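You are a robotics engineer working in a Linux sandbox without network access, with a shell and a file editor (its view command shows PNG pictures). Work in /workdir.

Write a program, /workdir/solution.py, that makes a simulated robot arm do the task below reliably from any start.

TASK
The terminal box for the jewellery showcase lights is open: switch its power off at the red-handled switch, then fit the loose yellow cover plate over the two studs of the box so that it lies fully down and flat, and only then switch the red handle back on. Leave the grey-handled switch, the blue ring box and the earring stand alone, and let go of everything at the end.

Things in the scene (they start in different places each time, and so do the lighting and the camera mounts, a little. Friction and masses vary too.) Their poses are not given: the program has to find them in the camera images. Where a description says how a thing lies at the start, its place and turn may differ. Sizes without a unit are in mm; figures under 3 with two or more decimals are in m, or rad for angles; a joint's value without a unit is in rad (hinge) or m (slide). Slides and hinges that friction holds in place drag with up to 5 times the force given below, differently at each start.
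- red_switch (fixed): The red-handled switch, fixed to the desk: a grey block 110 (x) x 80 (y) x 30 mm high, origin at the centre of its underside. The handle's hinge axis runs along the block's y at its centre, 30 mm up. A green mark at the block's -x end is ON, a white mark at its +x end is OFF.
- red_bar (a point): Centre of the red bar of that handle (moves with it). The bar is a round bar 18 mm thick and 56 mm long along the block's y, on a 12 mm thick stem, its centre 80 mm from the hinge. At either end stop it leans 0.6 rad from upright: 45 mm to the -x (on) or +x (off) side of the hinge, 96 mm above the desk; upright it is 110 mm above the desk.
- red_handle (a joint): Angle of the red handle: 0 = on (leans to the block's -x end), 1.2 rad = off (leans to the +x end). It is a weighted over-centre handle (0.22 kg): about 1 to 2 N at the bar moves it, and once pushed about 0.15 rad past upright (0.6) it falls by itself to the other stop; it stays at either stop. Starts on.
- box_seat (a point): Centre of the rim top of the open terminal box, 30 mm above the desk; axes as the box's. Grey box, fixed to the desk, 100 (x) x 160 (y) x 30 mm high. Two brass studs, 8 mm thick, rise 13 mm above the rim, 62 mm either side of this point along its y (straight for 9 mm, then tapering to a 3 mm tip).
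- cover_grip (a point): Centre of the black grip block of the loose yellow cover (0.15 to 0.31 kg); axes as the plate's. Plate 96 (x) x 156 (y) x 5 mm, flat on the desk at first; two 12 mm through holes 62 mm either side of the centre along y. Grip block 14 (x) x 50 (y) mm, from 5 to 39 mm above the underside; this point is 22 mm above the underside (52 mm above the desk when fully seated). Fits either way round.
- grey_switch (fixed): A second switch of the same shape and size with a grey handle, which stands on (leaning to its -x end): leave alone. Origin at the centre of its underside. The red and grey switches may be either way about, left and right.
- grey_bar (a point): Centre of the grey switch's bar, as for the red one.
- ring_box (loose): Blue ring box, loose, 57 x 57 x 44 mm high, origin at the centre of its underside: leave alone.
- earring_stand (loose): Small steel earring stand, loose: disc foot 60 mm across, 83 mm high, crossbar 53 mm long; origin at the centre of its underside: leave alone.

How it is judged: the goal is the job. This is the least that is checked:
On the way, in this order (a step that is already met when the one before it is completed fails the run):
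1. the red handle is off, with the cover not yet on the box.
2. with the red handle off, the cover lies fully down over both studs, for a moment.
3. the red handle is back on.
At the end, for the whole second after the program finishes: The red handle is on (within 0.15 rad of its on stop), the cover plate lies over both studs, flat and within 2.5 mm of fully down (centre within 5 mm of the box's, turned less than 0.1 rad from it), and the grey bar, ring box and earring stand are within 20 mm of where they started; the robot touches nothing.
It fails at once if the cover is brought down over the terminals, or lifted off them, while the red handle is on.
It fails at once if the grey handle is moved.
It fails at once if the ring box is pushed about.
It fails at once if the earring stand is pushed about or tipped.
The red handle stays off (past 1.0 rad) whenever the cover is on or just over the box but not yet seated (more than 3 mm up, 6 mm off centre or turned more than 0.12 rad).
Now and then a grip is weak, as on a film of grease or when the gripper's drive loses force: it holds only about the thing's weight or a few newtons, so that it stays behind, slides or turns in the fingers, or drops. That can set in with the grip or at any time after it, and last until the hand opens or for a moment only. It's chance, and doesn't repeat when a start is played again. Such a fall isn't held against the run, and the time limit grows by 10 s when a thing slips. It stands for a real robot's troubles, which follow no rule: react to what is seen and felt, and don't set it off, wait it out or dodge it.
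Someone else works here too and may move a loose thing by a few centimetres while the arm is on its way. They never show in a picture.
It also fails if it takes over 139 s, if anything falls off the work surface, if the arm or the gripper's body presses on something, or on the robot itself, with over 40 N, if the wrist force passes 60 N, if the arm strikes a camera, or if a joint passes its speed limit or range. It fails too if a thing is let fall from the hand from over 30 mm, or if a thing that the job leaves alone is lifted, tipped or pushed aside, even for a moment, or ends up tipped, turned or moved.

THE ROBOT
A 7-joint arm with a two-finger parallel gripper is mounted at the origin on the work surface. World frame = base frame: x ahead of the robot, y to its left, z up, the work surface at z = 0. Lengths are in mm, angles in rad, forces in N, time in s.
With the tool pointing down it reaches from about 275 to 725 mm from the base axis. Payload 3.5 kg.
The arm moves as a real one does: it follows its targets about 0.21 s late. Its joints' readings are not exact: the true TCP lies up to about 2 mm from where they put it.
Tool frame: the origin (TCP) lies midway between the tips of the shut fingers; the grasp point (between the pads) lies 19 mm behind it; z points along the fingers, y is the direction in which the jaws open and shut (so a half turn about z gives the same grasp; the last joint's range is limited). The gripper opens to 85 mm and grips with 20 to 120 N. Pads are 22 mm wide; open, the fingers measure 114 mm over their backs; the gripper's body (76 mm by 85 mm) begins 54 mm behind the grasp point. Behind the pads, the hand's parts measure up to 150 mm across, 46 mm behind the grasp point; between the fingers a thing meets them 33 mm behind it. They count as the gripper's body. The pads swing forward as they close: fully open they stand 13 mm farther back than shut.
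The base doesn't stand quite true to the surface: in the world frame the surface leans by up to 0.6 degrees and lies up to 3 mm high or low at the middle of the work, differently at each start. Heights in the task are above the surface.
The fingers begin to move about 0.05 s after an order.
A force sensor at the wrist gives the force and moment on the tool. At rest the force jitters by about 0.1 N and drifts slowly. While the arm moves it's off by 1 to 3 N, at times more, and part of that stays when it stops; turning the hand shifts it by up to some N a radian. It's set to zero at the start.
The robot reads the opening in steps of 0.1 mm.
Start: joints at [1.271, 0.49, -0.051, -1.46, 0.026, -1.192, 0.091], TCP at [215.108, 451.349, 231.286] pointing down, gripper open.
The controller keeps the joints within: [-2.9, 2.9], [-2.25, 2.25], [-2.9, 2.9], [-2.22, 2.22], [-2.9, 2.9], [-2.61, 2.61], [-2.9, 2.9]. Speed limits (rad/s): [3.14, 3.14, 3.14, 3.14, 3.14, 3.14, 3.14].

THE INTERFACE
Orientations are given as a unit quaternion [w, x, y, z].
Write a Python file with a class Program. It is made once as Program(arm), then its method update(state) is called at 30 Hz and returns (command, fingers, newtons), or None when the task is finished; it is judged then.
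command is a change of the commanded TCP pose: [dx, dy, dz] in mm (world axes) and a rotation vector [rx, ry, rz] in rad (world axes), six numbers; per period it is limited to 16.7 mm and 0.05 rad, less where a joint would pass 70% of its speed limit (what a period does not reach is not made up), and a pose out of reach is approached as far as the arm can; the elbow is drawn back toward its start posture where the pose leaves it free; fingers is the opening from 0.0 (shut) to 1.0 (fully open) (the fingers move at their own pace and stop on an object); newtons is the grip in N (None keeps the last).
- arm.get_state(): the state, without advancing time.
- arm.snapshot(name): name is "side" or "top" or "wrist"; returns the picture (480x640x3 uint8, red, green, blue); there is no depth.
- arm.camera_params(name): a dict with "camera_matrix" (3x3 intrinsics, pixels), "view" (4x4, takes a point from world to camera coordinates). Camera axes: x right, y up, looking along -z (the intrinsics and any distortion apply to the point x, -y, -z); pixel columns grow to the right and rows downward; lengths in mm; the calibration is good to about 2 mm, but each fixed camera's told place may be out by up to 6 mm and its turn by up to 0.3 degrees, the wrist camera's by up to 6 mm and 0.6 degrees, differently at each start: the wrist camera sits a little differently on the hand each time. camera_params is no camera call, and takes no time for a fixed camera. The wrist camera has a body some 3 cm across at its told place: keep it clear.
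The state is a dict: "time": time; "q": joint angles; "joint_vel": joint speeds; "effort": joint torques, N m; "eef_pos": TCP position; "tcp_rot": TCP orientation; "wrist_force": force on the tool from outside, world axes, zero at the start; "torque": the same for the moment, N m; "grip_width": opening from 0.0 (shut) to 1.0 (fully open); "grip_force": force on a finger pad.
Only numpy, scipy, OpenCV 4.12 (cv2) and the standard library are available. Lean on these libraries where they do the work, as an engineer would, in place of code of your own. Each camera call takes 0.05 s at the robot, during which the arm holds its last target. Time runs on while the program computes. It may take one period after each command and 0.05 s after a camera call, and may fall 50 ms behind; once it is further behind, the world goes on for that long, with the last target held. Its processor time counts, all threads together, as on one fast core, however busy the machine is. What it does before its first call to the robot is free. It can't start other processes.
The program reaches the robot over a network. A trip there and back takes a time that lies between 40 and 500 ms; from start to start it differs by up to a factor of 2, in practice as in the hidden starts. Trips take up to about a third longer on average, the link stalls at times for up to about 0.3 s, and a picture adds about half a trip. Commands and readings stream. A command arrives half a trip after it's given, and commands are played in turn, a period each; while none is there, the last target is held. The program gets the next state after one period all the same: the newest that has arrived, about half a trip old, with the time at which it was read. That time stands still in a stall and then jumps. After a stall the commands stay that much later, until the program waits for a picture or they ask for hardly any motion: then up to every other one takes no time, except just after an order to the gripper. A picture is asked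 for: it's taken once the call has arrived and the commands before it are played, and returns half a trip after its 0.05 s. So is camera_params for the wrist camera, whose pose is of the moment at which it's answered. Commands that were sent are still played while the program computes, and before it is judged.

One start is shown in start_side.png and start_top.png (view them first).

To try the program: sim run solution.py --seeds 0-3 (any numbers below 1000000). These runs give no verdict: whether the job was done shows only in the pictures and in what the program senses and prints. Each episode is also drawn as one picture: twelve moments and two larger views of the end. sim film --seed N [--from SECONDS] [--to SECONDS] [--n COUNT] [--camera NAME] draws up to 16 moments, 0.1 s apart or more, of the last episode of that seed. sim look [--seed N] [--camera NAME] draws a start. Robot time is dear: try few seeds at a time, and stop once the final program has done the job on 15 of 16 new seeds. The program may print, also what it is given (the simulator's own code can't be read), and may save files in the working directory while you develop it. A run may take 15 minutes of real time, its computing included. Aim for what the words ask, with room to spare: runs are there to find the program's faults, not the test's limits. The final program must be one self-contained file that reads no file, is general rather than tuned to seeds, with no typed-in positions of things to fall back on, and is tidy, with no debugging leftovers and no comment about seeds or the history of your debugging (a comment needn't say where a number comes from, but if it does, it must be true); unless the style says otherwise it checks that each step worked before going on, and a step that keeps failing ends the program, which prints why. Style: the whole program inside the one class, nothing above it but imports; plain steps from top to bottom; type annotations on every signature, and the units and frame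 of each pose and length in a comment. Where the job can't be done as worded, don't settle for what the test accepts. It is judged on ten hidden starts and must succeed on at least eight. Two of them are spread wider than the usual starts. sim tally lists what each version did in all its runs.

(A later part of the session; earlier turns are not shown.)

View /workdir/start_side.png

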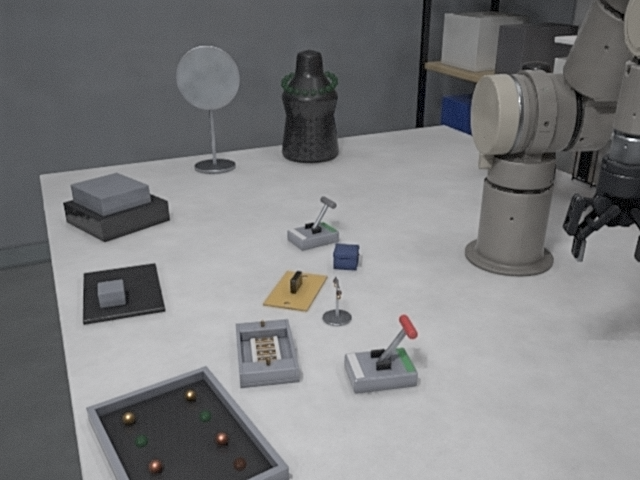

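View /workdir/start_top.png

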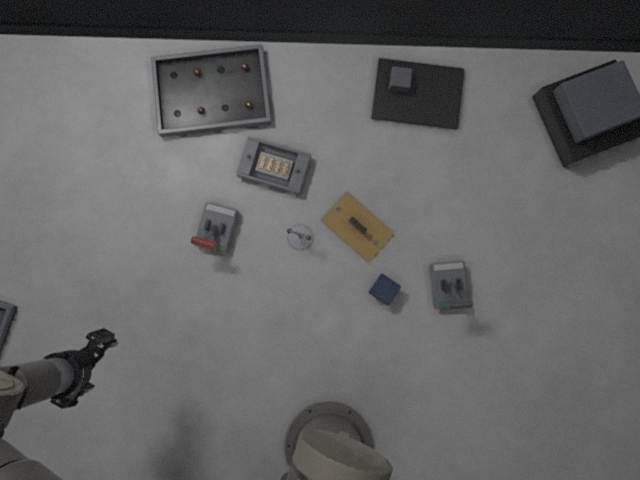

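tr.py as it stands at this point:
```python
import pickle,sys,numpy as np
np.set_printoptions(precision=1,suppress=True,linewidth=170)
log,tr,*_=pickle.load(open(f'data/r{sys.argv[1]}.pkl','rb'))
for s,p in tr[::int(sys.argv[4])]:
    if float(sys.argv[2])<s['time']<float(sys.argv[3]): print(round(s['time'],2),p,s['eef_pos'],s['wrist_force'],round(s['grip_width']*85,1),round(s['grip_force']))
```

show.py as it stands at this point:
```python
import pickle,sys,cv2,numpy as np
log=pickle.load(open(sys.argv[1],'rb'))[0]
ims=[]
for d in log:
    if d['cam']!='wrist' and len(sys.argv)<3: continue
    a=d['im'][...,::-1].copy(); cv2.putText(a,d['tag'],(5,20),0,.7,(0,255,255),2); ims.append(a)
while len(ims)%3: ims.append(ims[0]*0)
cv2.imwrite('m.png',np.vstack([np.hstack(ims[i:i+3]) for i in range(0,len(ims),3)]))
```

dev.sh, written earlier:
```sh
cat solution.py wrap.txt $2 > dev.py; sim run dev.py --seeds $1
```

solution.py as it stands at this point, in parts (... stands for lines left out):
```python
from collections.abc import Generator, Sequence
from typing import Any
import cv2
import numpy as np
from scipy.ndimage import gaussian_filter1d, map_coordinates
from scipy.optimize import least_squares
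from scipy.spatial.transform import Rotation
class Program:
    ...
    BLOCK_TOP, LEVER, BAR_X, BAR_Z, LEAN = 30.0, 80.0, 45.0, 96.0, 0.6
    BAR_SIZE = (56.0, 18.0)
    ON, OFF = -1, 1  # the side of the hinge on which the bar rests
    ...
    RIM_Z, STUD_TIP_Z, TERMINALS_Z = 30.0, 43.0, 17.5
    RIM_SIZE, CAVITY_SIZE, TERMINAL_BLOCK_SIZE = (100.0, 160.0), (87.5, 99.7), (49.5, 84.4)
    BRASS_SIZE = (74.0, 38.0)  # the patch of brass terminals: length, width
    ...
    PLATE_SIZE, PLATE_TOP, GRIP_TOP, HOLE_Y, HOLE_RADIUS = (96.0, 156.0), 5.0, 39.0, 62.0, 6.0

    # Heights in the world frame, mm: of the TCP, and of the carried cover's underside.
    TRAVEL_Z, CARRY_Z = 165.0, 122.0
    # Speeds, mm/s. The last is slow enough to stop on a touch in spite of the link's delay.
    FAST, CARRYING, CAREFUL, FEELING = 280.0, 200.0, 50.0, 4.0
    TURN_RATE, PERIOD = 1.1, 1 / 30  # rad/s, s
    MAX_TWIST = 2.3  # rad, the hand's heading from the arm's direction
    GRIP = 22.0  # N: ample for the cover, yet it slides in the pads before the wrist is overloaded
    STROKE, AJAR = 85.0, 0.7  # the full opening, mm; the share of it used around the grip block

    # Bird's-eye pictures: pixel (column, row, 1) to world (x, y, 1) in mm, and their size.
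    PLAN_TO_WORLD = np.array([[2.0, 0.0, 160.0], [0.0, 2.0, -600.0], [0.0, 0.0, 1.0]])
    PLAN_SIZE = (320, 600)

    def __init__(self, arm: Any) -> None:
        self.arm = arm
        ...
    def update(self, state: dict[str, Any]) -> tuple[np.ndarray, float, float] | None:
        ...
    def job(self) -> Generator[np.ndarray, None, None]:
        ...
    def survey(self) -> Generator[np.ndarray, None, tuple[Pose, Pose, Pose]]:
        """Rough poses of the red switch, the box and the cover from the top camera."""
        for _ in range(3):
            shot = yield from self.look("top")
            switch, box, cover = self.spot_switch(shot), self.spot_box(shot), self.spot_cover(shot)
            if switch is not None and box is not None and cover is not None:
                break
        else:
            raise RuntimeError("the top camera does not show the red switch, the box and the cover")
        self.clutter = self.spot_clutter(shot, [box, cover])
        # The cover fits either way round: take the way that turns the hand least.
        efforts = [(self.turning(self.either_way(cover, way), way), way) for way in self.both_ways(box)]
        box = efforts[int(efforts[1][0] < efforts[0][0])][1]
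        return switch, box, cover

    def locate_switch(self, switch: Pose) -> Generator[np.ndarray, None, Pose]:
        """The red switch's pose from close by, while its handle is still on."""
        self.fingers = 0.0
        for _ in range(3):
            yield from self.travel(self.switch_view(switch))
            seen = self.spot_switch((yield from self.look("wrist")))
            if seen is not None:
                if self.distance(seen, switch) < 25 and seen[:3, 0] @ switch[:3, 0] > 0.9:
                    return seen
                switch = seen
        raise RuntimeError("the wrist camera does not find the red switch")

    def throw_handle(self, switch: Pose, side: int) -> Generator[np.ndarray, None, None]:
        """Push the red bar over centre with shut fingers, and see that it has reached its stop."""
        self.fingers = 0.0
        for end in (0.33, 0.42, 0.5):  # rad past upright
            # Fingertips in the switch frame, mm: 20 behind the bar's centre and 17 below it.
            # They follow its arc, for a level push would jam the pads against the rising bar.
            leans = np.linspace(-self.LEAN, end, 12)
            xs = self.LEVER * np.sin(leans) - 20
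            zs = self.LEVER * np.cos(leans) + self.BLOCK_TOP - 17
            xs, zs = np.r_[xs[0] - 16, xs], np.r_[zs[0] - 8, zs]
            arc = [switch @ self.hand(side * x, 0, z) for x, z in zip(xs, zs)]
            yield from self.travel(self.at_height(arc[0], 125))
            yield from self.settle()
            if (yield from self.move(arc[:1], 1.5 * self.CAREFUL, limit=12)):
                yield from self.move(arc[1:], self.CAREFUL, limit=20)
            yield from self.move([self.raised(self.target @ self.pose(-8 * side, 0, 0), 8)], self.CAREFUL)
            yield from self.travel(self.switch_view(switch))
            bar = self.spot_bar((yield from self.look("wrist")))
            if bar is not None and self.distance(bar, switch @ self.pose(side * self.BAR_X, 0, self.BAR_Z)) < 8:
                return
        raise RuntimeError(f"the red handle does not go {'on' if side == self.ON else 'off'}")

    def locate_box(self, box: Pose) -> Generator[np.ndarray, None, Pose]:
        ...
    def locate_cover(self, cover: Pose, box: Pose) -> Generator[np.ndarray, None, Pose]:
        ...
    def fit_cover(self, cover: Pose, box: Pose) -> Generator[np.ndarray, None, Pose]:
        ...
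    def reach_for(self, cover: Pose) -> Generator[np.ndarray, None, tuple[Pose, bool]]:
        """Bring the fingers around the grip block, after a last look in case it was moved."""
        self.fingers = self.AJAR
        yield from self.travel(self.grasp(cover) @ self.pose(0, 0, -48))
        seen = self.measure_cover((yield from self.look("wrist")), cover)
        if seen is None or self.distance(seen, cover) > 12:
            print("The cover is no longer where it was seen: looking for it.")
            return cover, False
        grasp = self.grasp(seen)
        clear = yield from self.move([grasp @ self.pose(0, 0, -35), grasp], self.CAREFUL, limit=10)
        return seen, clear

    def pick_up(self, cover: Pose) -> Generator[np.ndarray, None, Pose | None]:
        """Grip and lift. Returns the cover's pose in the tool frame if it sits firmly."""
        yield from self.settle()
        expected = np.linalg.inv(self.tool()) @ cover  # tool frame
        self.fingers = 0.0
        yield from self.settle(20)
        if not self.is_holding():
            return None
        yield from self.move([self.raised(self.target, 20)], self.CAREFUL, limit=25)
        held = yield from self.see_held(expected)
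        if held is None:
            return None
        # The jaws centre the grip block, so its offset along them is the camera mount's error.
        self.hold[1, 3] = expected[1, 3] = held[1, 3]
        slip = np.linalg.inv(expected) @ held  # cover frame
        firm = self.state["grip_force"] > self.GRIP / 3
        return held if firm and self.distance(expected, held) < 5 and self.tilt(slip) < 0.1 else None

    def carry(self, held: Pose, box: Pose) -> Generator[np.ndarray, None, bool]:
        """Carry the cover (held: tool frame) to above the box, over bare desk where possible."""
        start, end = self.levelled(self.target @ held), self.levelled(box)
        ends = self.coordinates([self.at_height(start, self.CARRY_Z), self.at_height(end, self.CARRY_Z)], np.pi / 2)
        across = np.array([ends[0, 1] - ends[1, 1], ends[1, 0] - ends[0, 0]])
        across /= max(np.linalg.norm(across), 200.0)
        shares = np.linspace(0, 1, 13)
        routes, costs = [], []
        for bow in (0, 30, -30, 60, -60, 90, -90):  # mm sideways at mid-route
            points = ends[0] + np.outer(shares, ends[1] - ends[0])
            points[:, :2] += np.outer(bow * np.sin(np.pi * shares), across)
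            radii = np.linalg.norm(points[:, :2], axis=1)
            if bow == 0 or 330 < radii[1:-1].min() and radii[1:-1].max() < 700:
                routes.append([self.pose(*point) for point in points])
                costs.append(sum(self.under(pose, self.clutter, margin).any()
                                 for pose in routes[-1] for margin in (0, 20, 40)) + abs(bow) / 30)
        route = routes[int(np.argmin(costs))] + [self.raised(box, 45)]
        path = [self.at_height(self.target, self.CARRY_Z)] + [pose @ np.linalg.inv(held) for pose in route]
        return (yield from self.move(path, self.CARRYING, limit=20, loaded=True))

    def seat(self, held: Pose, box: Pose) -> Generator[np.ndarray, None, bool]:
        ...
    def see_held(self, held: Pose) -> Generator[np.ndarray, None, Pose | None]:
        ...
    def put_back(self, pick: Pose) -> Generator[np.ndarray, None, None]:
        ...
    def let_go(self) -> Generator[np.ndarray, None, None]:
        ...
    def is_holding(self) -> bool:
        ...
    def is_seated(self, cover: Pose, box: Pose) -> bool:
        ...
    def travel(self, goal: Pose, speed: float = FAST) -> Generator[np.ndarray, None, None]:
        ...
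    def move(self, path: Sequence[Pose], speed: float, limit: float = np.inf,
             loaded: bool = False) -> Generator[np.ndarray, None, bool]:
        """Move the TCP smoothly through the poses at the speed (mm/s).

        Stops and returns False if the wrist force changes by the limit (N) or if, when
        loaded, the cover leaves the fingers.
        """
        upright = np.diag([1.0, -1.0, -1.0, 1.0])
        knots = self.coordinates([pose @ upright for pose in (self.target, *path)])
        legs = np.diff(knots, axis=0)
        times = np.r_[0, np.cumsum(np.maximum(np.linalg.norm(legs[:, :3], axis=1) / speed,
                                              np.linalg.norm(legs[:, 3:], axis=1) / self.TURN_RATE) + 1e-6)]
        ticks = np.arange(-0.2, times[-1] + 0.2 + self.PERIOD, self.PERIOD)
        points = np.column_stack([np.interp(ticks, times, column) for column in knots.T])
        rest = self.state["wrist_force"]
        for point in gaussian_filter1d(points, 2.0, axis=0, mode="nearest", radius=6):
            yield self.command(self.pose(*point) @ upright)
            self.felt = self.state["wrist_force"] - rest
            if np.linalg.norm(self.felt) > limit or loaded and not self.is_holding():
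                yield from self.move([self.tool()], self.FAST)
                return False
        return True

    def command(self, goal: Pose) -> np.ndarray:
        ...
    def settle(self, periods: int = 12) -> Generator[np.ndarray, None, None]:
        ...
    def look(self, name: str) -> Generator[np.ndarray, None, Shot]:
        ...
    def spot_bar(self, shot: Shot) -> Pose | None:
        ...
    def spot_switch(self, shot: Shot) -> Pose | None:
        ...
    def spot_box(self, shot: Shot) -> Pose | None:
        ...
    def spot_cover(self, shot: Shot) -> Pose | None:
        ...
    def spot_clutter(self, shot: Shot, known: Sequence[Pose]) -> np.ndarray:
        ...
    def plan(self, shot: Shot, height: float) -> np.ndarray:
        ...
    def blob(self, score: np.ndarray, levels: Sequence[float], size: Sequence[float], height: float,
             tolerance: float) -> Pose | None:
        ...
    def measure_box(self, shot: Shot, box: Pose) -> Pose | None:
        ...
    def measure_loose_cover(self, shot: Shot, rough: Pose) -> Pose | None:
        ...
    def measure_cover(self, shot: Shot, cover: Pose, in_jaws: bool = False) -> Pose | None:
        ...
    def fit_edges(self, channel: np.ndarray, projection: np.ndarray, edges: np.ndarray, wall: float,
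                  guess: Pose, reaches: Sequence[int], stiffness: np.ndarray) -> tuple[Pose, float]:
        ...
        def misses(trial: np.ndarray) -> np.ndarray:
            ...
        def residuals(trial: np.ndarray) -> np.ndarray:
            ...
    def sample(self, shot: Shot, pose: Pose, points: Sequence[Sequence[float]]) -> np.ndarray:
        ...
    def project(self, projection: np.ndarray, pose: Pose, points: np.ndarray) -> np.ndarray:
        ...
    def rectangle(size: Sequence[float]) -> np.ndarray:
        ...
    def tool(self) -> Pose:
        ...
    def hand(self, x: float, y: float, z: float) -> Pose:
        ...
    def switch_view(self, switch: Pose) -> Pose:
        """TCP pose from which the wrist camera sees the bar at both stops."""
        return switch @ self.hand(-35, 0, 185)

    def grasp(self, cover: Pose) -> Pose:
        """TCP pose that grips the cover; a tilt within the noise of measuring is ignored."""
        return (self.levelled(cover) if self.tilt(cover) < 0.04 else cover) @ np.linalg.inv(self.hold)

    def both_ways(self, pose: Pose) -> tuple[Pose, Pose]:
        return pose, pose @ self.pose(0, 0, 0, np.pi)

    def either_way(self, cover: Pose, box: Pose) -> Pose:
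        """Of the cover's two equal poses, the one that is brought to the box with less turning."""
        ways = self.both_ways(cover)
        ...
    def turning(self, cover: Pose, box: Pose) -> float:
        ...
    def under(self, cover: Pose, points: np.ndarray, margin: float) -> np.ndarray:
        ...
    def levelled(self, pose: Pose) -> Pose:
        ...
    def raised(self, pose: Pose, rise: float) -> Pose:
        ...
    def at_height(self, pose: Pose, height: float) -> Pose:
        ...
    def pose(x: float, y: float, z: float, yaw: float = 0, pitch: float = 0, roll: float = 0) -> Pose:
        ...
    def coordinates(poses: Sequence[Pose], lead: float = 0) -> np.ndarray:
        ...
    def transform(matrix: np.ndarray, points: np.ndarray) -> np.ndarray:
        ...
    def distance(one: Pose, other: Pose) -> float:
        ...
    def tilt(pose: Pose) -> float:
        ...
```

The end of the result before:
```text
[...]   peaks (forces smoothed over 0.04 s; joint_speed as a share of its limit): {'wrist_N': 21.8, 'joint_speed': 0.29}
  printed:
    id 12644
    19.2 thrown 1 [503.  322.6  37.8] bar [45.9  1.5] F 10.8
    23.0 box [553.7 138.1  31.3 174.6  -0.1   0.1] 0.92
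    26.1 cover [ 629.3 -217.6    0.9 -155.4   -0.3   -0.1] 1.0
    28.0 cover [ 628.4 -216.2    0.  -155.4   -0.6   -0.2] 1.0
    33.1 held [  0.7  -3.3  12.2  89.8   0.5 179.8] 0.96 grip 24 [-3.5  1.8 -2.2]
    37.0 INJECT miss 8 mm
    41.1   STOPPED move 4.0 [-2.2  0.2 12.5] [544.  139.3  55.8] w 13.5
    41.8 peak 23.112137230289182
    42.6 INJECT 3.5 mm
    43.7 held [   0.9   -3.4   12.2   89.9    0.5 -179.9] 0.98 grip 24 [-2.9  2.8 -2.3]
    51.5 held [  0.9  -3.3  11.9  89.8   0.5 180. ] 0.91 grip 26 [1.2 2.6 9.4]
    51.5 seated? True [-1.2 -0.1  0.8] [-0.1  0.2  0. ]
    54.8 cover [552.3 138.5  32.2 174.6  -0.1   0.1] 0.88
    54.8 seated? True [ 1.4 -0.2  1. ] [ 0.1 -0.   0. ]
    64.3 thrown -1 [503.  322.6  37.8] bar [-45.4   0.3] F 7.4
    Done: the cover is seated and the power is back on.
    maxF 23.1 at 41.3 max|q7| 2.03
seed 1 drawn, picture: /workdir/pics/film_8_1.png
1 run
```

```bash
cd /workdir; sim film --seed 4 --from 59.5 --to 63 --n 8 --camera side;  sim film --seed 4 --from 6 --to 21 --n 16 --camera wrist; python3 tr.py 14136 6.8 9 1
```

```text
picture: /workdir/pics/part_1_4.png
picture: /workdir/pics/part_2_4.png
6.83 [415.3 354.9  81.9] [398.  343.7  70.1] [-0.3 -0.4 -0.1] 0.0 0
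6.87 [416.6 355.7  82.7] [398.2 343.8  70.2] [-0.2 -0.6 -0.5] 0.0 0
6.9 [417.8 356.4  83.5] [398.8 344.1  70.6] [-0.2 -0.7 -0.7] 0.0 0
6.93 [419.1 357.2  84.2] [399.8 344.7  71.2] [ 0.1 -0.6 -0.3] 0.0 0
6.97 [420.3 358.   85. ] [401.1 345.6  71.9] [ 0.3 -0.  -0.2] 0.0 0
7.0 [421.6 358.8  85.7] [402.4 346.5  72.7] [ 0.5 -0.5 -0.2] 0.0 0
7.03 [422.9 359.6  86.4] [403.7 347.4  73.4] [ 0.2 -0.7 -0.4] 0.0 0
7.07 [424.2 360.4  87. ] [404.9 348.2  74.1] [ 0.2 -0.6  0.1] 0.0 0
7.1 [425.5 361.2  87.6] [406.1 349.   74.8] [ 0.4 -0.1 -0.3] 0.0 0
7.13 [426.8 362.   88.2] [407.3 349.7  75.5] [ 0.5 -0.4 -1. ] 0.0 0
7.17 [428.2 362.9  88.7] [408.5 350.4  76.3] [-0.1 -0.6 -0.5] 0.0 0
7.2 [429.5 363.7  89.3] [409.7 351.1  77. ] [ 0.  -0.5 -0.4] 0.0 0
7.23 [430.9 364.5  89.7] [410.9 351.9  77.8] [ 0.4 -0.7 -0.3] 0.0 0
7.27 [432.2 365.4  90.2] [411.8 352.5  78.5] [-1.7 -1.3 -0.1] 0.0 1
7.3 [433.6 366.2  90.6] [412.6 353.   79.2] [-3.4 -2.2  1.4] 0.0 2
7.33 [435.  367.1  91. ] [413.5 353.5  80. ] [-5.2 -3.1  4. ] 0.0 3
7.37 [436.4 367.9  91.3] [414.6 354.2  80.8] [-6.2 -3.3  6.2] -0.0 3
7.4 [437.8 368.8  91.6] [415.8 354.8  81.8] [-8.  -4.   8.7] -0.0 4
7.43 [439.2 369.7  91.9] [416.9 355.6  82.7] [-8.8 -4.4 10.9] -0.0 5
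7.47 [440.6 370.5  92.1] [418.3 356.5  83.5] [-5.5 -3.4  6.7] -0.0 3
7.5 [442.  371.4  92.4] [420.1 357.5  84.3] [-3.7 -2.8  5.5] -0.0 3
7.53 [443.4 372.3  92.5] [421.6 358.4  84.9] [-3.4 -2.6  4.4] -0.0 2
7.57 [444.8 373.1  92.7] [423.1 359.4  85.5] [-3.1 -2.5  3.7] -0.0 2
7.6 [446.2 374.   92.8] [424.5 360.2  86.1] [-3.1 -2.4  3.9] -0.0 2
7.63 [447.6 374.9  92.8] [425.8 361.   86.7] [-2.6 -1.9  3.3] -0.0 2
7.67 [449.  375.8  92.9] [427.2 361.9  87.2] [-2.7 -2.4  3.2] -0.0 2
7.7 [450.4 376.6  92.9] [428.7 362.8  87.7] [-2.3 -2.2  2.6] -0.0 1
7.73 [451.9 377.5  92.8] [430.1 363.7  88.1] [-1.8 -2.1  2.7] -0.0 1
7.77 [453.3 378.4  92.8] [431.5 364.6  88.6] [-1.8 -1.9  2.3] -0.0 1
7.8 [454.7 379.3  92.7] [432.9 365.5  89. ] [-1.9 -2.4  2.2] -0.0 1
7.83 [456.1 380.1  92.5] [434.3 366.4  89.3] [-1.4 -2.   1.9] -0.0 1
7.87 [457.5 381.   92.4] [435.6 367.3  89.7] [-1.5 -2.   2.1] -0.0 1
7.9 [458.9 381.9  92.2] [437.1 368.1  90. ] [-1.8 -1.6  2.2] -0.0 1
7.93 [460.3 382.8  91.9] [438.4 369.   90.3] [-1.5 -1.2  1.9] -0.0 1
7.97 [461.7 383.6  91.6] [439.8 369.9  90.6] [-1.2 -1.2  1.6] -0.0 1
8.0 [463.1 384.5  91.3] [441.2 370.8  90.7] [-1.3 -1.2  1.4] -0.0 1
8.03 [464.5 385.3  91. ] [442.6 371.7  90.9] [-1.1 -1.4  1.3] -0.0 1
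8.07 [465.8 386.2  90.6] [444.  372.5  91.1] [-0.6 -1.1  1.1] -0.0 1
8.1 [467.2 387.   90.2] [445.4 373.4  91.2] [-0.7 -1.   1. ] -0.0 1
8.13 [468.4 387.8  89.8] [446.8 374.3  91.3] [-1.  -1.4  1. ] -0.0 0
8.17 [469.6 388.5  89.5] [448.2 375.2  91.4] [-0.7 -1.   0.6] -0.0 0
8.2 [470.5 389.   89.2] [449.6 376.   91.4] [-1.  -1.1  0.6] -0.0 0
8.23 [471.1 389.4  88.9] [451.1 376.9  91.3] [-0.8 -0.6  0.8] -0.0 0
8.27 [471.5 389.7  88.8] [452.4 377.8  91.3] [-0.8 -0.6  1. ] -0.0 0
8.3 [471.7 389.8  88.7] [453.9 378.7  91.2] [-0.9 -0.6  1.2] -0.0 0
8.33 [471.8 389.9  88.7] [455.3 379.5  91.1] [-0.2 -0.8  0.5] -0.0 0
8.37 [471.8 389.9  88.7] [456.7 380.4  90.9] [-0.5 -1.   0.8] -0.0 0
8.4 [471.8 389.9  88.7] [458.1 381.2  90.7] [-0.6 -1.2  0.7] -0.0 0
8.43 [471.8 389.9  88.7] [459.5 382.1  90.5] [-0.2 -1.   0.7] -0.0 0
8.47 [471.8 389.9  88.7] [460.9 383.   90.2] [-0.1 -0.7  0.5] -0.0 0
8.5 [471.8 389.9  88.7] [462.2 383.8  89.9] [-0.2 -0.7  0.4] -0.0 0
8.53 [471.8 389.9  88.7] [463.6 384.7  89.6] [-0.  -0.7  0.2] -0.0 0
8.57 [471.8 389.9  88.7] [464.9 385.4  89.3] [ 0.2 -0.5  0.1] -0.0 0
8.6 [471.7 389.8  88.9] [466.2 386.3  88.9] [ 0.2 -0.3  0.5] -0.0 0
8.63 [471.4 389.6  89.1] [467.3 386.9  88.5] [ 0.1 -0.2 -0.1] 0.0 0
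8.67 [471.  389.4  89.6] [468.3 387.5  88.2] [ 0.1 -0.3  0.3] 0.0 0
8.7 [470.4 389.   90.3] [469.1 388.   87.9] [ 0.2 -0.3 -0.2] 0.0 0
8.73 [469.7 388.5  91.2] [469.7 388.3  87.7] [ 0.2 -0.2 -0.4] 0.0 0
8.77 [468.8 388.   92.3] [470.1 388.6  87.5] [ 0.1 -0.1 -0.2] 0.0 0
8.8 [467.9 387.4  93.3] [470.5 388.8  87.5] [ 0.  -0.2 -0.2] 0.0 0
8.83 [467.  386.9  94.3] [470.7 388.9  87.4] [-0.1 -0.4  0.1] 0.0 0
8.87 [466.3 386.4  95.2] [470.9 389.1  87.5] [-0.  -0.5 -0.4] 0.0 0
8.9 [465.7 386.1  95.9] [471.  389.2  87.5] [ 0.1 -0.5 -0.3] 0.0 0
8.93 [465.3 385.9  96.3] [471.1 389.3  87.6] [ 0.2 -0.4 -0.1] 0.0 0
8.97 [465.1 385.8  96.5] [471.2 389.4  87.6] [ 0.3 -0.5 -0.3] 0.0 0
```

View /workdir/pics/part_1_4.png

View /workdir/pics/part_2_4.png

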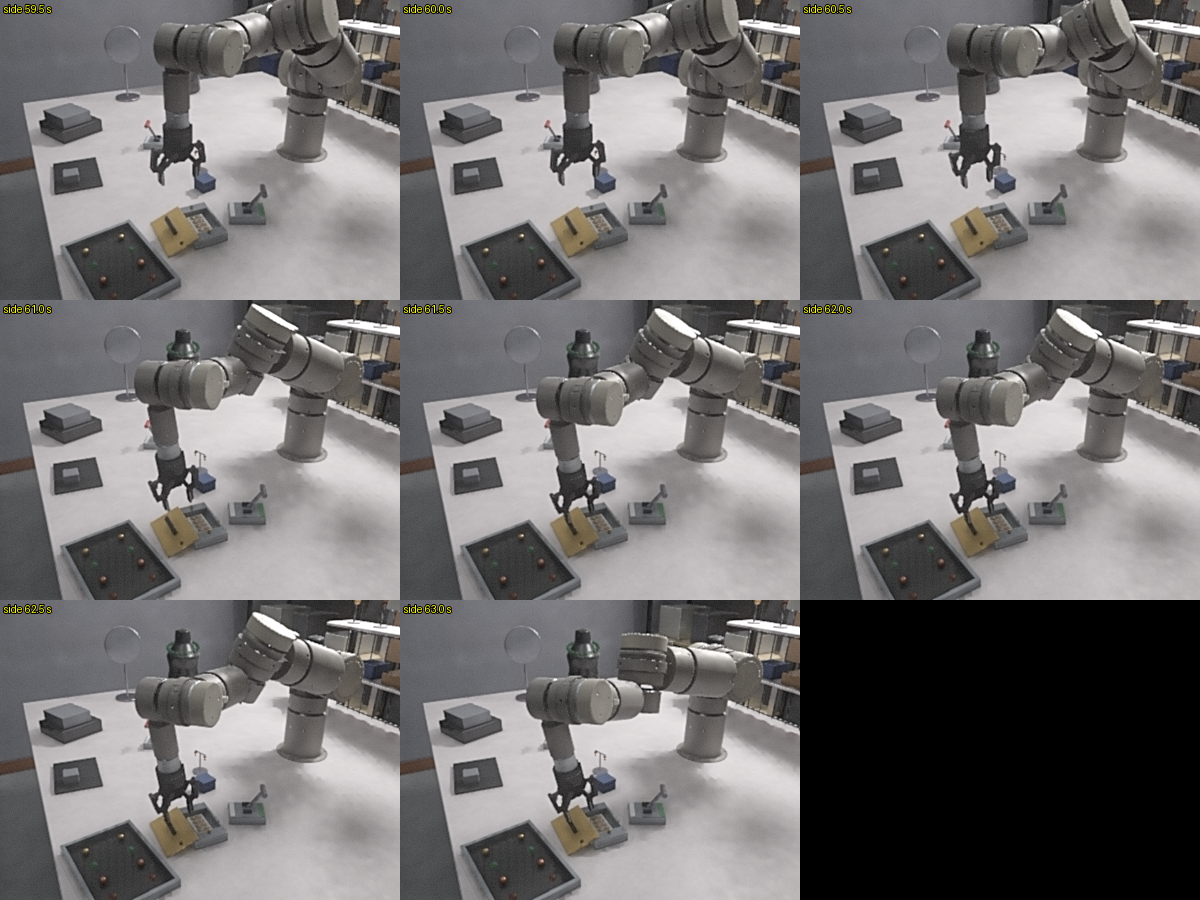

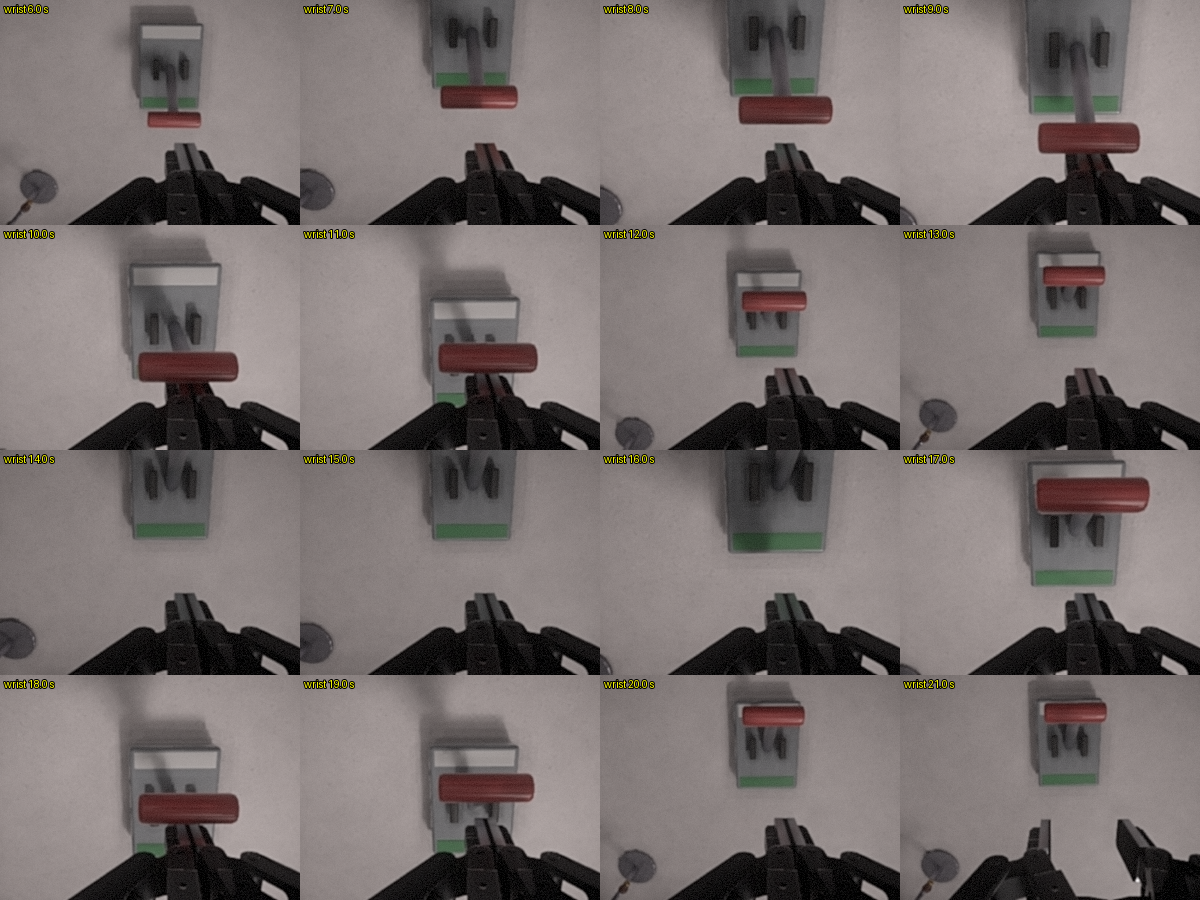

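```bash
cd /workdir; cat > kin.py <<'E'
import pickle,glob,numpy as np
from scipy.spatial.transform import Rotation as Rot
from scipy.optimize import least_squares
S=[t[0] for f in glob.glob('data/r*.pkl') for t in pickle.load(open(f,'rb'))[1][::5]]
p=np.array([s['eef_pos'] for s in S]); z=Rot.from_quat(np.roll([s['tcp_rot'] for s in S],-1,1)).as_matrix()[:,:,2]; q=np.array([s['q'] for s in S])
def f(x): return np.linalg.norm(p-x[0]*z-[0,0,x[1]],axis=1)-np.sqrt(x[2]**2+x[3]**2+2*x[2]*x[3]*np.cos(q[:,3]))
r=least_squares(f,[300,300,420,350]); print(r.x,np.abs(r.fun).max(),q.min(0),q.max(0))
E
python3 kin.py
```

```text
[261.71447003 180.81780389 389.32511889 389.31160959] 40.844808097257555 [-0.62403698  0.24949215 -0.48547256 -2.05309291 -0.40492056 -1.37389301
 -0.49002808] [ 1.27164578  1.08048118  0.53273937 -0.90898591  0.51575116 -0.17340108
  2.0252818 ]
```

```bash
cd /workdir; cat >> kin.py <<'E'
def f(x): return np.linalg.norm(p-x[0]*z-[0,0,x[1]],axis=1)-np.sqrt(x[2]**2+x[3]**2+2*x[2]*x[3]*np.cos(q[:,3]+x[4]))
r=least_squares(f,[300,300,420,330,0]); print(r.x,np.abs(r.fun).max())
# planar chain with signed elbow: S-R-S
def fk(x):
    R=Rot.from_euler('z',q[:,:1])*Rot.from_euler('y',q[:,1:2]); a=R.apply([0,0,x[1]])+[0,0,x[0]]
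    R=R*Rot.from_euler('z',q[:,2:3])*Rot.from_euler('y',-q[:,3:4]); a=a+R.apply([0,0,x[2]])
    R=R*Rot.from_euler('z',q[:,4:5]); a=a+R.apply([0,x[4],0]); return (a+x[3]*z-p).ravel()
r=least_squares(fk,[300,400,350,300,0]); print(r.x,np.abs(r.fun).max())
E
python3 kin.py
```

```text
[261.71447003 180.81780389 389.32511889 389.31160959] 40.844808097257555 [-0.62403698  0.24949215 -0.48547256 -2.05309291 -0.40492056 -1.37389301
 -0.49002808] [ 1.27164578  1.08048118  0.53273937 -0.90898591  0.51575116 -0.17340108
  2.0252818 ]
[ 3.29708580e+02  2.83694406e+02  4.03853603e+02  4.03888522e+02
 -1.29949091e-01] 36.58815871498041
[242.01112759 449.36344143 307.17742756 296.20632219 -55.76803518] 46.65969867255956
```

```bash
cd /workdir; cat >> kin.py <<'E'
Rt=Rot.from_quat(np.roll([s['tcp_rot'] for s in S],-1,1))
import itertools
for sg in itertools.product((1,-1),repeat=3):
    Rs=[];R=Rot.identity(len(q))
    for i,(ax,k) in enumerate(zip('zyzyzyz',(1,1,sg[0],-1,sg[1],-1,sg[2]))):
        R=R*Rot.from_euler(ax,k*q[:,i:i+1]); Rs.append(R)
    e=(R.inv()*Rt); err=(e*e[0].inv()).magnitude().max()
    if err<0.3:
        A=np.concatenate([np.broadcast_to(np.eye(3),(len(q),3,3))]+[r.as_matrix() for r in Rs],2).reshape(-1,24)
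        x=np.linalg.lstsq(A,p.ravel(),rcond=1e-5)[0]; print(sg,err,np.abs(A@x-p.ravel()).max()); print(x.reshape(-1,3).round(1))
w=p-310*z; i=np.argsort(q[:,3])[-1]; print(p[i],q[i])
E
python3 kin.py
```

```text
[261.71447003 180.81780389 389.32511889 389.31160959] 40.844808097257555 [-0.62403698  0.24949215 -0.48547256 -2.05309291 -0.40492056 -1.37389301
 -0.49002808] [ 1.27164578  1.08048118  0.53273937 -0.90898591  0.51575116 -0.17340108
  2.0252818 ]
[ 3.29708580e+02  2.83694406e+02  4.03853603e+02  4.03888522e+02
 -1.29949091e-01] 36.58815871498041
[242.01112759 449.36344143 307.17742756 296.20632219 -55.76803518] 46.65969867255956
(1, 1, 1) 7.55600135697946e-16 1.0231815394945443e-12
[[  0.    0.  172.4]
 [  0.   59.7 172.4]
 [ -0.   59.7 208.3]
 [ -0.  -49.7 208.3]
 [  0.  -49.7 165.6]
 [  0.  -38.  165.6]
 [  0.  -38.  180.5]
 [ -0.    0.  180.5]]
[ 644.7808951  -217.85733142  140.25709794] [-0.3603156   0.91600316  0.28167684 -0.90898591 -0.22662761 -1.33721213
  0.19327232]
```

```bash
cd /workdir; python3 - <<'E'
s=open('solution.py').read()
def R(a,b):
    global s
    assert s.count(a)==1,a
    s=s.replace(a,b)
R("""    MAX_TWIST = 2.3  # rad, the hand's heading from the arm's direction
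""","""    MAX_TWIST = 2.3  # rad, the hand's heading from the arm's direction
    # Arm, mm: the shoulder's height, from wrist to TCP, and from shoulder to wrist at most.
    SHOULDER_Z, HAND_LENGTH, REACH = 345.0, 361.0, 740.0
""")
a=s.index("        self.fingers = 0.0\n        for end in"); b=s.index("            arc = [switch")
s=s[:a]+'''        self.fingers = 0.0
        stop = switch @ self.pose(side * self.BAR_X, 0, self.BAR_Z)
        slack = 4 if side == self.ON else 7  # mm; ON is compared with a picture of the same stop
        for end in (0.41, 0.49, 0.56, 0.63):  # rad past upright: a stiff hinge needs the longer push
            # Fingertips in the switch frame, mm: 20 behind the bar's centre and somewhat below it.
            # They climb a little faster than its arc, for a flatter push jams the pads against it.
            leans = np.linspace(-self.LEAN, end, 12)
            xs = self.LEVER * np.sin(leans) - 20
            zs = self.LEVER * np.cos(leans) + self.BLOCK_TOP - np.interp(leans, (-self.LEAN, 0), (19, 11))
            xs, zs = np.r_[xs[0] - 16, xs], np.r_[zs[0] - 11, zs]
'''+s[b:]
R("self.CAREFUL, limit=20)","self.CAREFUL, limit=30)")
R("self.distance(bar, switch @ self.pose(side * self.BAR_X, 0, self.BAR_Z)) < 8","abs((np.linalg.inv(stop) @ bar)[0, 3]) < slack")
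R("""        grasp = self.grasp(seen)
""","""        grasp = self.grasp(seen)
        if self.overreach(grasp).any():
            raise RuntimeError("the cover lies out of reach")
""")
a=s.index("        expected = np.linalg.inv(self.tool()) @ cover"); b=s.index("    def carry(")
s=s[:a]+'''        square = self.tilt(np.linalg.inv(self.tool() @ self.hold) @ cover) < 0.06
        self.fingers = 0.0
        yield from self.settle(20)
        if not self.is_holding():
            return None
        yield from self.move([self.raised(self.target, 20)], self.CAREFUL, limit=25)
        held = yield from self.see_held(self.hold)
        if held is None or self.state["grip_force"] < self.GRIP / 3:
            return None
        # The jaws centre the grip block, so its offset along them is the camera mount's error.
        self.hold[1, 3] = held[1, 3]
        shifted = self.distance(self.hold, held) > 6 or self.tilt(np.linalg.inv(self.hold) @ held) > 0.1
        return None if shifted and square else held  # a slanting grip shifts it as a matter of course

'''+s[b:]
R("knots = self.coordinates([pose @ upright for pose in (self.target, *path)])",
"path = [self.pose(*-self.overreach(pose), 0) @ pose for pose in path]\n        knots = self.coordinates([pose @ upright for pose in (self.target, *path)])")
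R('''at the speed (mm/s).
''','''at the speed (mm/s), keeping within reach.
''')
a=s.index('        """TCP pose that grips the cover; a tilt'); b=s.index("    def both_ways")
s=s[:a]+'''        """TCP pose that grips the cover, leaning with it as far as the arm's reach allows."""
        if self.tilt(cover) < 0.04:  # within the noise of measuring
            return self.levelled(cover) @ np.linalg.inv(self.hold)
        _, pitch, roll = self.coordinates([np.linalg.inv(self.levelled(cover)) @ cover])[0, 3:]
        block = self.levelled(cover @ self.pose(0, 0, 25))  # the middle of the grip block
        for share in (1, 0.75, 0.5, 0.25, 0):
            leaning = block @ self.pose(0, 0, 0, 0, share * pitch, share * roll) @ self.pose(0, 0, -25)
            rise = 35 * (1 - share) * np.tan(self.tilt(cover))  # mm: keeps the uphill finger off the plate
            grasp = self.raised(leaning, rise) @ np.linalg.inv(self.hold)
            if not self.overreach(grasp @ self.pose(0, 0, -48)).any():
                break
        return grasp

    def overreach(self, tcp: Pose) -> np.ndarray:
        """How far (world x, y; mm) the TCP pose lies beyond the arm's reach; zero if within."""
        wrist = (tcp @ self.pose(0, 0, -self.HAND_LENGTH))[:3, 3]
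        radius = np.sqrt(self.REACH ** 2 - (wrist[2] - self.SHOULDER_Z) ** 2)
        return wrist[:2] * max(0.0, 1 - radius / np.linalg.norm(wrist[:2]))

'''+s[b:]
R("""        efforts = [(self.turning(self.either_way(cover, way), way), way) for way in self.both_ways(box)]
        box = efforts[int(efforts[1][0] < efforts[0][0])][1]
        return switch, box, cover""","""        ways = self.both_ways(box)
        turns = [self.turning(self.either_way(cover, way), way) for way in ways]
        return switch, ways[int(np.argmin(turns))], cover""")
open('solution.py','w').write(s)
E
bash dev.sh 4-5 askew.txt
```

```text
seed 4: ran (63.43 s, 0.13 s of it while the program computed)
  peaks (forces smoothed over 0.04 s; joint_speed as a share of its limit): {'wrist_N': 5.47, 'joint_speed': 0.48}
  printed:
    id 12690
    20.9 thrown 1 [ 519.9 -307.   -30.4] bar [45.5  1.4] F 2.6
    24.6 box [603.7 265.8  27.  178.3  -0.   -0.1] 0.85
    27.2 cover [ 682.9  -17.1   -1.8 -124.5    0.1   -0. ] 0.97
    29.0 cover [ 682.3  -15.8   -2.6 -124.4   -0.5   -0.2] 0.95
    34.0 held [  0.4   0.8  14.7  89.7   0.  179.8] 0.96 grip 25 [ 0.8  2.1 -2.2]
    36.7 INJECT askew (20, 12, 16, 0.25)
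    The cover has slipped out of the fingers: looking for it.
    44.0 cover [577.1 255.6  33.9 193.4  14.4   3.6] 0.99
    44.0 seated? False [26.2 11.   6.9] [ 1.8 14.8 14.6]
    45.9 cover [577.6 254.9  34.4 193.6  14.3   4.1] 1.0
    50.8 held [ -0.1   0.7  14.5  89.6  -0.  179.3] 1.0 grip 28 [ 1.6  2.3 -2.6]
    52.2 INJECT askew (-60, 0, 16, 0.0)
    The cover has slipped out of the fingers: looking for it.
    60.1 cover [696.2 261.9  13.3 178.3 -19.   -0.2] 1.0
    61.9 cover [694.8 261.5  12.1 178.3 -18.6  -0.2] 1.0
    Stopped: the cover lies out of reach.
    maxF 8.2 at 49.8 max|q7| 2.17
seed 5: ran (75.36 s, 0.17 s of it while the program computed)
  peaks (forces smoothed over 0.04 s; joint_speed as a share of its limit): {'wrist_N': 3.43, 'joint_speed': 0.41}
  printed:
    id 13773
    11.4 thrown 1 [420.8 379.8 -19. ] bar [45.3  0.4] F 2.2
    15.4 box [ 676.8 -187.9   25.    -2.1   -0.1    0.3] 0.81
    18.6 cover [585.7 233.3  -1.  174.6   0.4  -0.4] 1.0
    20.3 cover [584.6 232.5  -1.7  -5.4  -0.6   0.4] 0.97
    25.1 held [  -0.2    2.    15.    90.3    0.  -179.9] 1.0 grip 24 [-0.2 -0.3 -2.1]
    28.5 INJECT askew (52, 20, 16, 0.3)
    The cover has slipped out of the fingers: looking for it.
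    Stopped: the cover is not to be found lying with its grip block up.
    maxF 3.3 at 28.8 max|q7| 1.9
seed 4 drawn, picture: /workdir/pics/film_10_4.png
seed 5 drawn, picture: /workdir/pics/film_10_5.png
2 run
```

```bash
cd /workdir; python3 show.py data/r13773.pkl 1; python3 -c "
import cv2; a=cv2.imread('m.png'); cv2.imwrite('m.png',cv2.resize(a,None,fx=.6,fy=.6,interpolation=cv2.INTER_AREA))"
```

View /workdir/m.png

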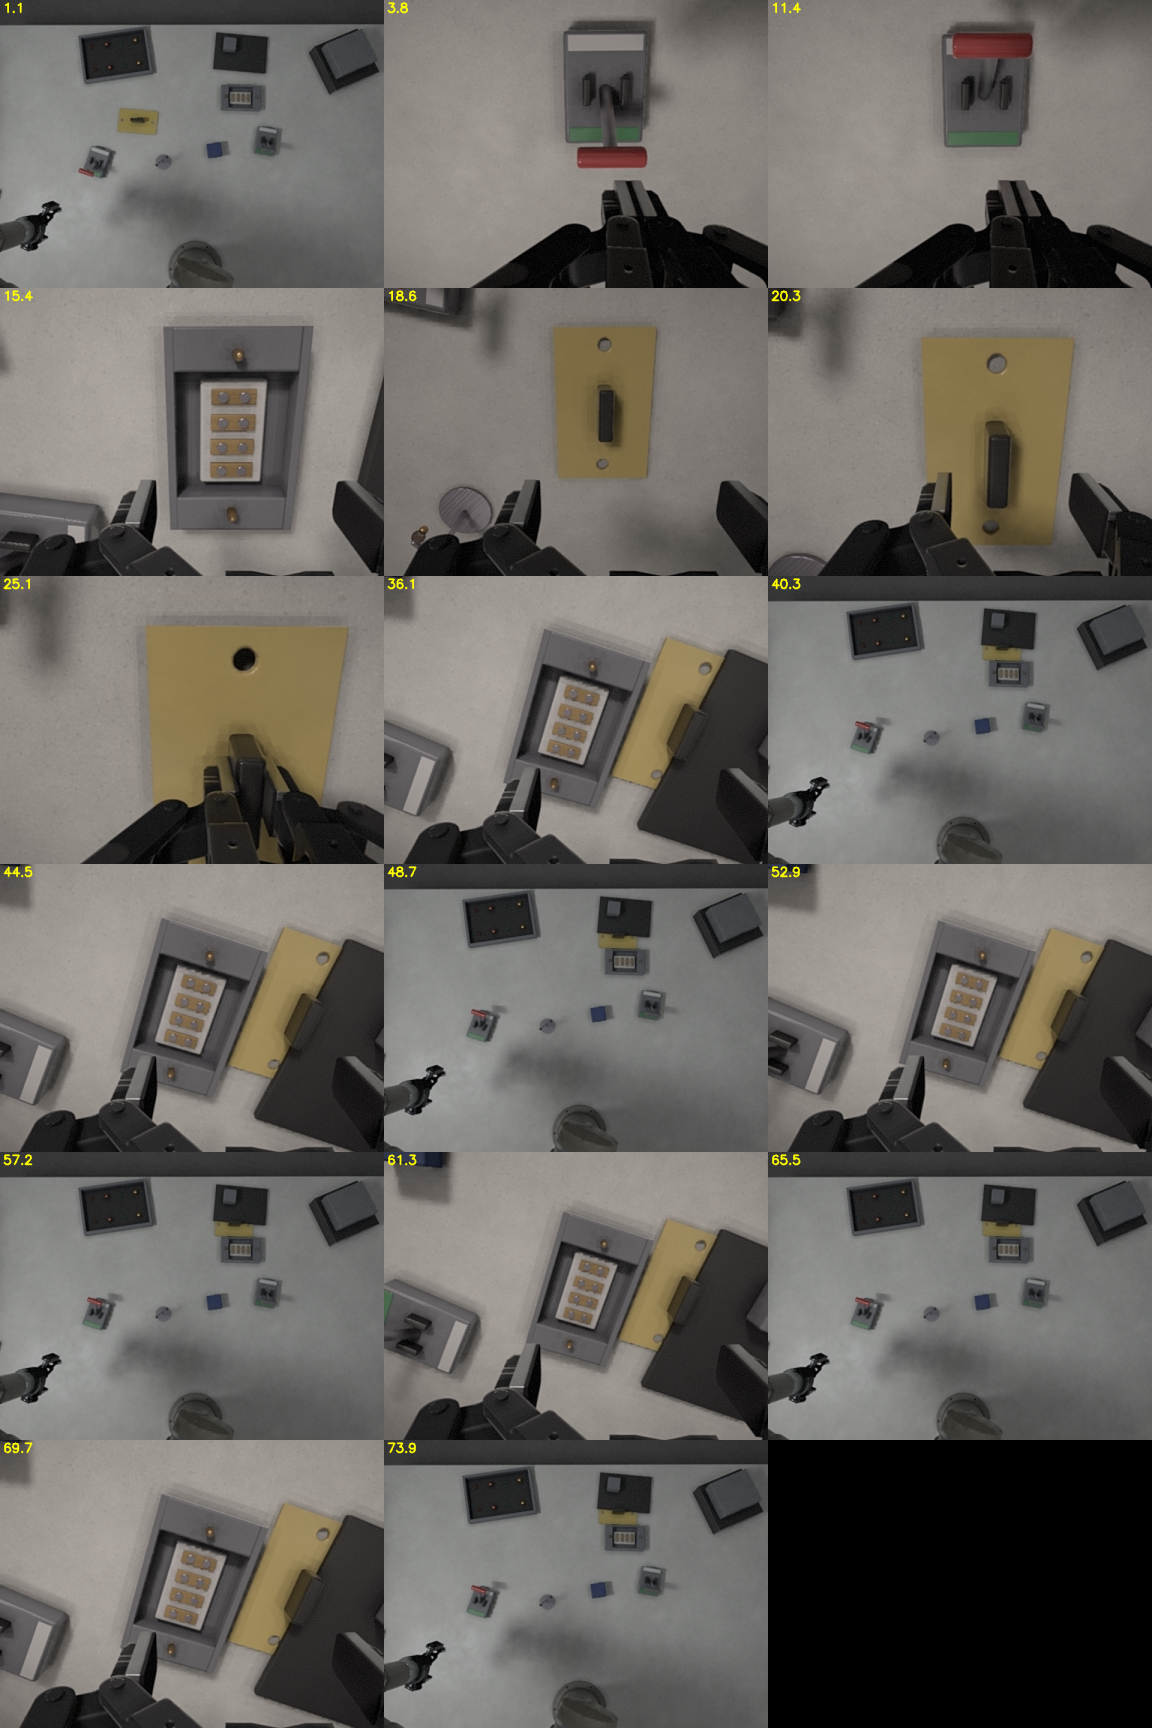

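```bash
cd /workdir; cat > askew2.txt <<'E'
Dev=Program
class Program(Dev):
    n=0
    def seat(s,held,box):
        s.n+=1
        if s.n>1: return (yield from super().seat(held,box))
        off=(np.sign(box[0,0])*22,8,16,0.1)
        s.say('INJECT askew',off)
        yield from s.move([box@s.pose(*off)@np.linalg.inv(held)],50)
        yield from s.settle()
        s.fingers=0.5; yield from s.settle()
        yield from s.move([s.raised(s.target,50)],100); s.fingers=0
        yield from s.settle(20)
        return False
E
bash dev.sh 4 askew2.txt; bash dev.sh 6-10
```

```text
seed 4: ran (64.35 s, 0.19 s of it while the program computed)
  peaks (forces smoothed over 0.04 s; joint_speed as a share of its limit): {'wrist_N': 3.35, 'joint_speed': 0.41}
  printed:
    id 12690
    20.9 thrown 1 [ 519.9 -307.1  -30.3] bar [45.4  1.5] F 2.7
    24.5 box [603.6 265.8  26.9 178.2   0.   -0.2] 0.82
    27.2 cover [ 682.9  -17.    -1.9 -124.6   -0.    -0.1] 0.97
    29.1 cover [ 682.4  -15.9   -2.6 -124.4   -0.5   -0.3] 0.95
    34.0 held [ -0.2   1.   34.3  89.6   0.  179.8] 0.94 grip 7 [ 0.8  2.7 -0.6]
    The cover is not safely in the fingers: setting it down to grip it anew.
    44.1 cover [ 682.3  -16.3   -1.1 -124.1   -0.2    0. ] 0.97
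    45.8 cover [ 681.6  -16.4   -2.3 -124.    -0.1   -0.1] 0.93
    50.8 held [  0.6   0.8  14.4  89.6  -0.  179.9] 0.96 grip 24 [ 0.8  2.2 -2.4]
    53.5 INJECT askew (np.float64(-22.0), 8, 16, 0.1)
    The cover has slipped out of the fingers: looking for it.
    60.9 cover [711.3 256.8  -2.7 176.9   1.4  -0.1] 0.97
    62.8 cover [709.3 256.1  -3.8 177.    0.    0.2] 0.97
    Stopped: the cover lies out of reach.
    maxF 7.6 at 31.9 max|q7| 2.14
seed 4 drawn, picture: /workdir/pics/film_11_4.png
1 run
seed 6: ran (51.03 s, 0.1 s of it while the program computed)
  peaks (forces smoothed over 0.04 s; joint_speed as a share of its limit): {'wrist_N': 6.29, 'joint_speed': 0.27}
  printed:
    id 12766
    12.4 thrown 1 [ 481.2 -220.2   24.8] bar [48.5  1. ] F 2.9
    15.7 box [656.  218.   36.9 -16.4   0.1   0.1] 0.86
    18.9 cover [ 654.2 -223.4    6.1 -191.3   -0.4    0.3] 0.99
    20.6 cover [ 654.1 -222.     5.7  -11.2    0.1   -0.3] 0.97
    25.3 held [  0.    2.1   9.3  89.8   0.  179.4] 1.0 grip 24 [-0.4 -0.1 -1.4]
    29.5 held [ -0.    2.3   9.8  89.8   0.  179.6] 1.0 grip 24 [-0.2  0.1 -1.3]
    37.3 held [ -0.1   2.1   9.6  89.9   0.  179.4] 0.93 grip 25 [-1.5  0.4  6.2]
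    37.3 seated? True [-0.  -0.1  0. ] [-0.2 -0.  -0.1]
    40.2 cover [656.3 217.8  38.  163.6  -0.1  -0. ] 0.92
    40.2 seated? True [ 0.4 -0.1  1.2] [-0.1  0.1 -0. ]
    48.9 thrown -1 [ 481.2 -220.2   24.8] bar [-45.1   0.8] F 3.5
    Done: the cover is seated and the power is back on.
    maxF 6.6 at 37.4 max|q7| 1.53
seed 7: ran (54.25 s)
  peaks (forces smoothed over 0.04 s; joint_speed as a share of its limit): {'wrist_N': 4.59, 'joint_speed': 0.25}
  printed:
    id 13042
    11.7 thrown 1 [438.9 404.   -0.2] bar [47.2  2.3] F 1.8
    16.1 box [ 613.9 -270.3   32.9 -187.7    0.1   -0.4] 0.76
    19.1 cover [ 643.2   80.9    5.3 -163.2    0.2   -0.4] 0.99
    21.0 cover [ 643.1   79.3    5.  -163.3    0.3   -0.6] 0.97
    26.2 held [  -0.1   -1.    11.6 -270.4    0.   179.2] 1.0 grip 23 [-1.3 -1.5 -2.4]
    30.3 held [  -0.1   -1.    12.3 -270.4    0.   179.6] 1.0 grip 23 [-1.9 -1.5 -2.1]
    38.4 held [  -0.    -1.1   12.  -270.3    0.   179.6] 0.91 grip 23 [-1.6 -1.5 -1.8]
    38.4 seated? True [-0.1  0.1 -0.3] [-0.  -0.  -0.1]
    41.7 cover [ 613.9 -270.    33.3 -187.8   -0.2   -0.4] 0.93
    41.7 seated? True [ 0.  -0.2  0.4] [-0.1 -0.3 -0. ]
    52.0 thrown -1 [438.9 404.   -0.2] bar [-46.9   0.4] F 4.1
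    Done: the cover is seated and the power is back on.
    maxF 4.7 at 27.0 max|q7| 1.56
seed 8: ran (70.72 s, 0.05 s of it while the program computed)
  peaks (forces smoothed over 0.04 s; joint_speed as a share of its limit): {'wrist_N': 10.7, 'joint_speed': 0.29}; upsets: ['cover was moved 16 mm at 18.3 s']
  printed:
    id 12712
    13.5 thrown 1 [ 438.1 -273.5   11.9] bar [46.   2.9] F 2.3
    16.4 box [ 643.8 -153.5   31.6  -10.8   -0.1    0.2] 0.84
    19.3 cover [639.  168.9   1.8 171.7   0.2   0.1] 1.0
    21.3 cover [637.6 168.1   0.8  -8.4  -0.3  -0.2] 0.97
    26.5 held [  -0.    -1.3   31.9 -269.7    0.   179.5] 0.98 grip 21 [ 0.7 -0.2 -1.6]
    The cover is not safely in the fingers: setting it down to grip it anew.
    37.1 cover [637.6 168.    2.4 171.4   0.5   0.2] 0.98
    39.0 cover [636.1 168.2   1.   -8.6  -0.4  -0.2] 1.0
    44.2 held [  0.4  -1.4  12.1  90.1   0.  179.6] 1.0 grip 24 [ 0.9 -0.3 -2.2]
    48.1 held [  0.5  -1.5  12.2  90.2   0.  179.6] 1.0 grip 24 [ 0.8 -0.2 -1.9]
    56.3 held [  0.2  -1.6  12.   90.3   0.  179. ] 0.96 grip 26 [-1.1  1.1 10.5]
    56.3 seated? True [ 0.3 -0.6  0.7] [-0.7 -0.1 -0.1]
    59.6 cover [ 645.4 -154.6   33.  -190.9    0.5    0.1] 0.94
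    59.6 seated? True [ 1.8 -0.7  1.4] [-0.3 -0.4 -0.1]
    68.4 thrown -1 [ 438.1 -273.5   11.9] bar [-45.2   0.5] F 3.8
    Done: the cover is seated and the power is back on.
    maxF 10.7 at 56.6 max|q7| 1.47
seed 9: ran (73.69 s, 0.17 s of it while the program computed)
  peaks (forces smoothed over 0.04 s; joint_speed as a share of its limit): {'wrist_N': 4.28, 'joint_speed': 0.42}; upsets: ['cover was moved 22 mm at 24.2 s']
  printed:
    id 13740
    18.8 thrown 1 [411.1 241.1  20.2] bar [40.   2.1] F 2.9
    22.4 box [584.3 186.7  30.5 163.4  -0.1   0.6] 0.81
    25.3 cover [ 619.2  -85.6    1.  -109.7   -0.6    0.4] 0.97
    27.1 cover [ 617.7  -84.9    0.5 -109.7   -0.7    0.3] 0.95
    31.9 held [  -0.2    3.2   12.8   90.     0.  -179.9] 1.0 grip 25 [-1.8 -1.  -2.7]
    35.4 held [  0.1   3.3  12.5  90.    0.  179.9] 1.0 grip 25 [-2.5  0.3 -2.5]
    43.3 held [ -0.    3.3  12.4  89.9   0.  179.6] 0.93 grip 25 [-3.2  0.2  2.2]
    43.3 seated? True [-0.6 -0.4  0.8] [-0.3  0.1  0.1]
    46.2 cover [585.1 186.3  31.5 163.5  -0.4   0.7] 0.94
    46.2 seated? True [-0.9  0.1  1. ] [ 0.1 -0.4  0.1]
    71.6 thrown -1 [411.1 241.1  20.2] bar [-45.4   1. ] F 4.8
    Done: the cover is seated and the power is back on.
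    maxF 4.8 at 33.5 max|q7| 2.31
seed 10: ran (79.74 s, 0.05 s of it while the program computed)
  peaks (forces smoothed over 0.04 s; joint_speed as a share of its limit): {'wrist_N': 11.59, 'joint_speed': 0.32}
  printed:
    id 12660
    30.1 thrown 1 [ 420.5 -399.3  -43.8] bar [44.9  2.8] F 3.2
    34.2 box [651.4 201.   28.5 183.1  -0.    0. ] 0.89
    36.9 cover [ 609.5  -32.    -2.3 -148.5   -0.1   -0.2] 0.99
    38.8 cover [ 609.7  -31.1   -1.6 -148.4   -0.    -0.2] 0.97
    44.0 held [  0.1  -3.2  14.1  89.9  -0.  179.8] 1.0 grip 24 [ 1.5  0.2 -1.9]
    47.5 held [  0.2  -3.2  14.2  89.9  -0.  179.7] 1.0 grip 24 [ 1.7 -0.1 -1.7]
    55.7 held [  0.2  -3.1  14.   89.8  -0.  179.6] 0.93 grip 26 [-1.1 -0.5 11.3]
    55.7 seated? True [-0.5 -0.1  1.1] [-0.1  0.1  0.1]
    59.0 cover [653.2 201.1  30.7 183.2   0.1   0.3] 0.94
    59.0 seated? True [-1.8  0.1  2.2] [0.3 0.1 0.1]
    77.4 thrown -1 [ 420.5 -399.3  -43.8] bar [-45.1   0.5] F 2.7
    Done: the cover is seated and the power is back on.
    maxF 11.5 at 55.9 max|q7| 2.0
seed 6 drawn, picture: /workdir/pics/film_16_6.png
seed 7 drawn, picture: /workdir/pics/film_16_7.png
seed 8 drawn, picture: /workdir/pics/film_16_8.png
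seed 9 drawn, picture: /workdir/pics/film_16_9.png
seed 10 drawn, picture: /workdir/pics/film_16_10.png
5 run
```

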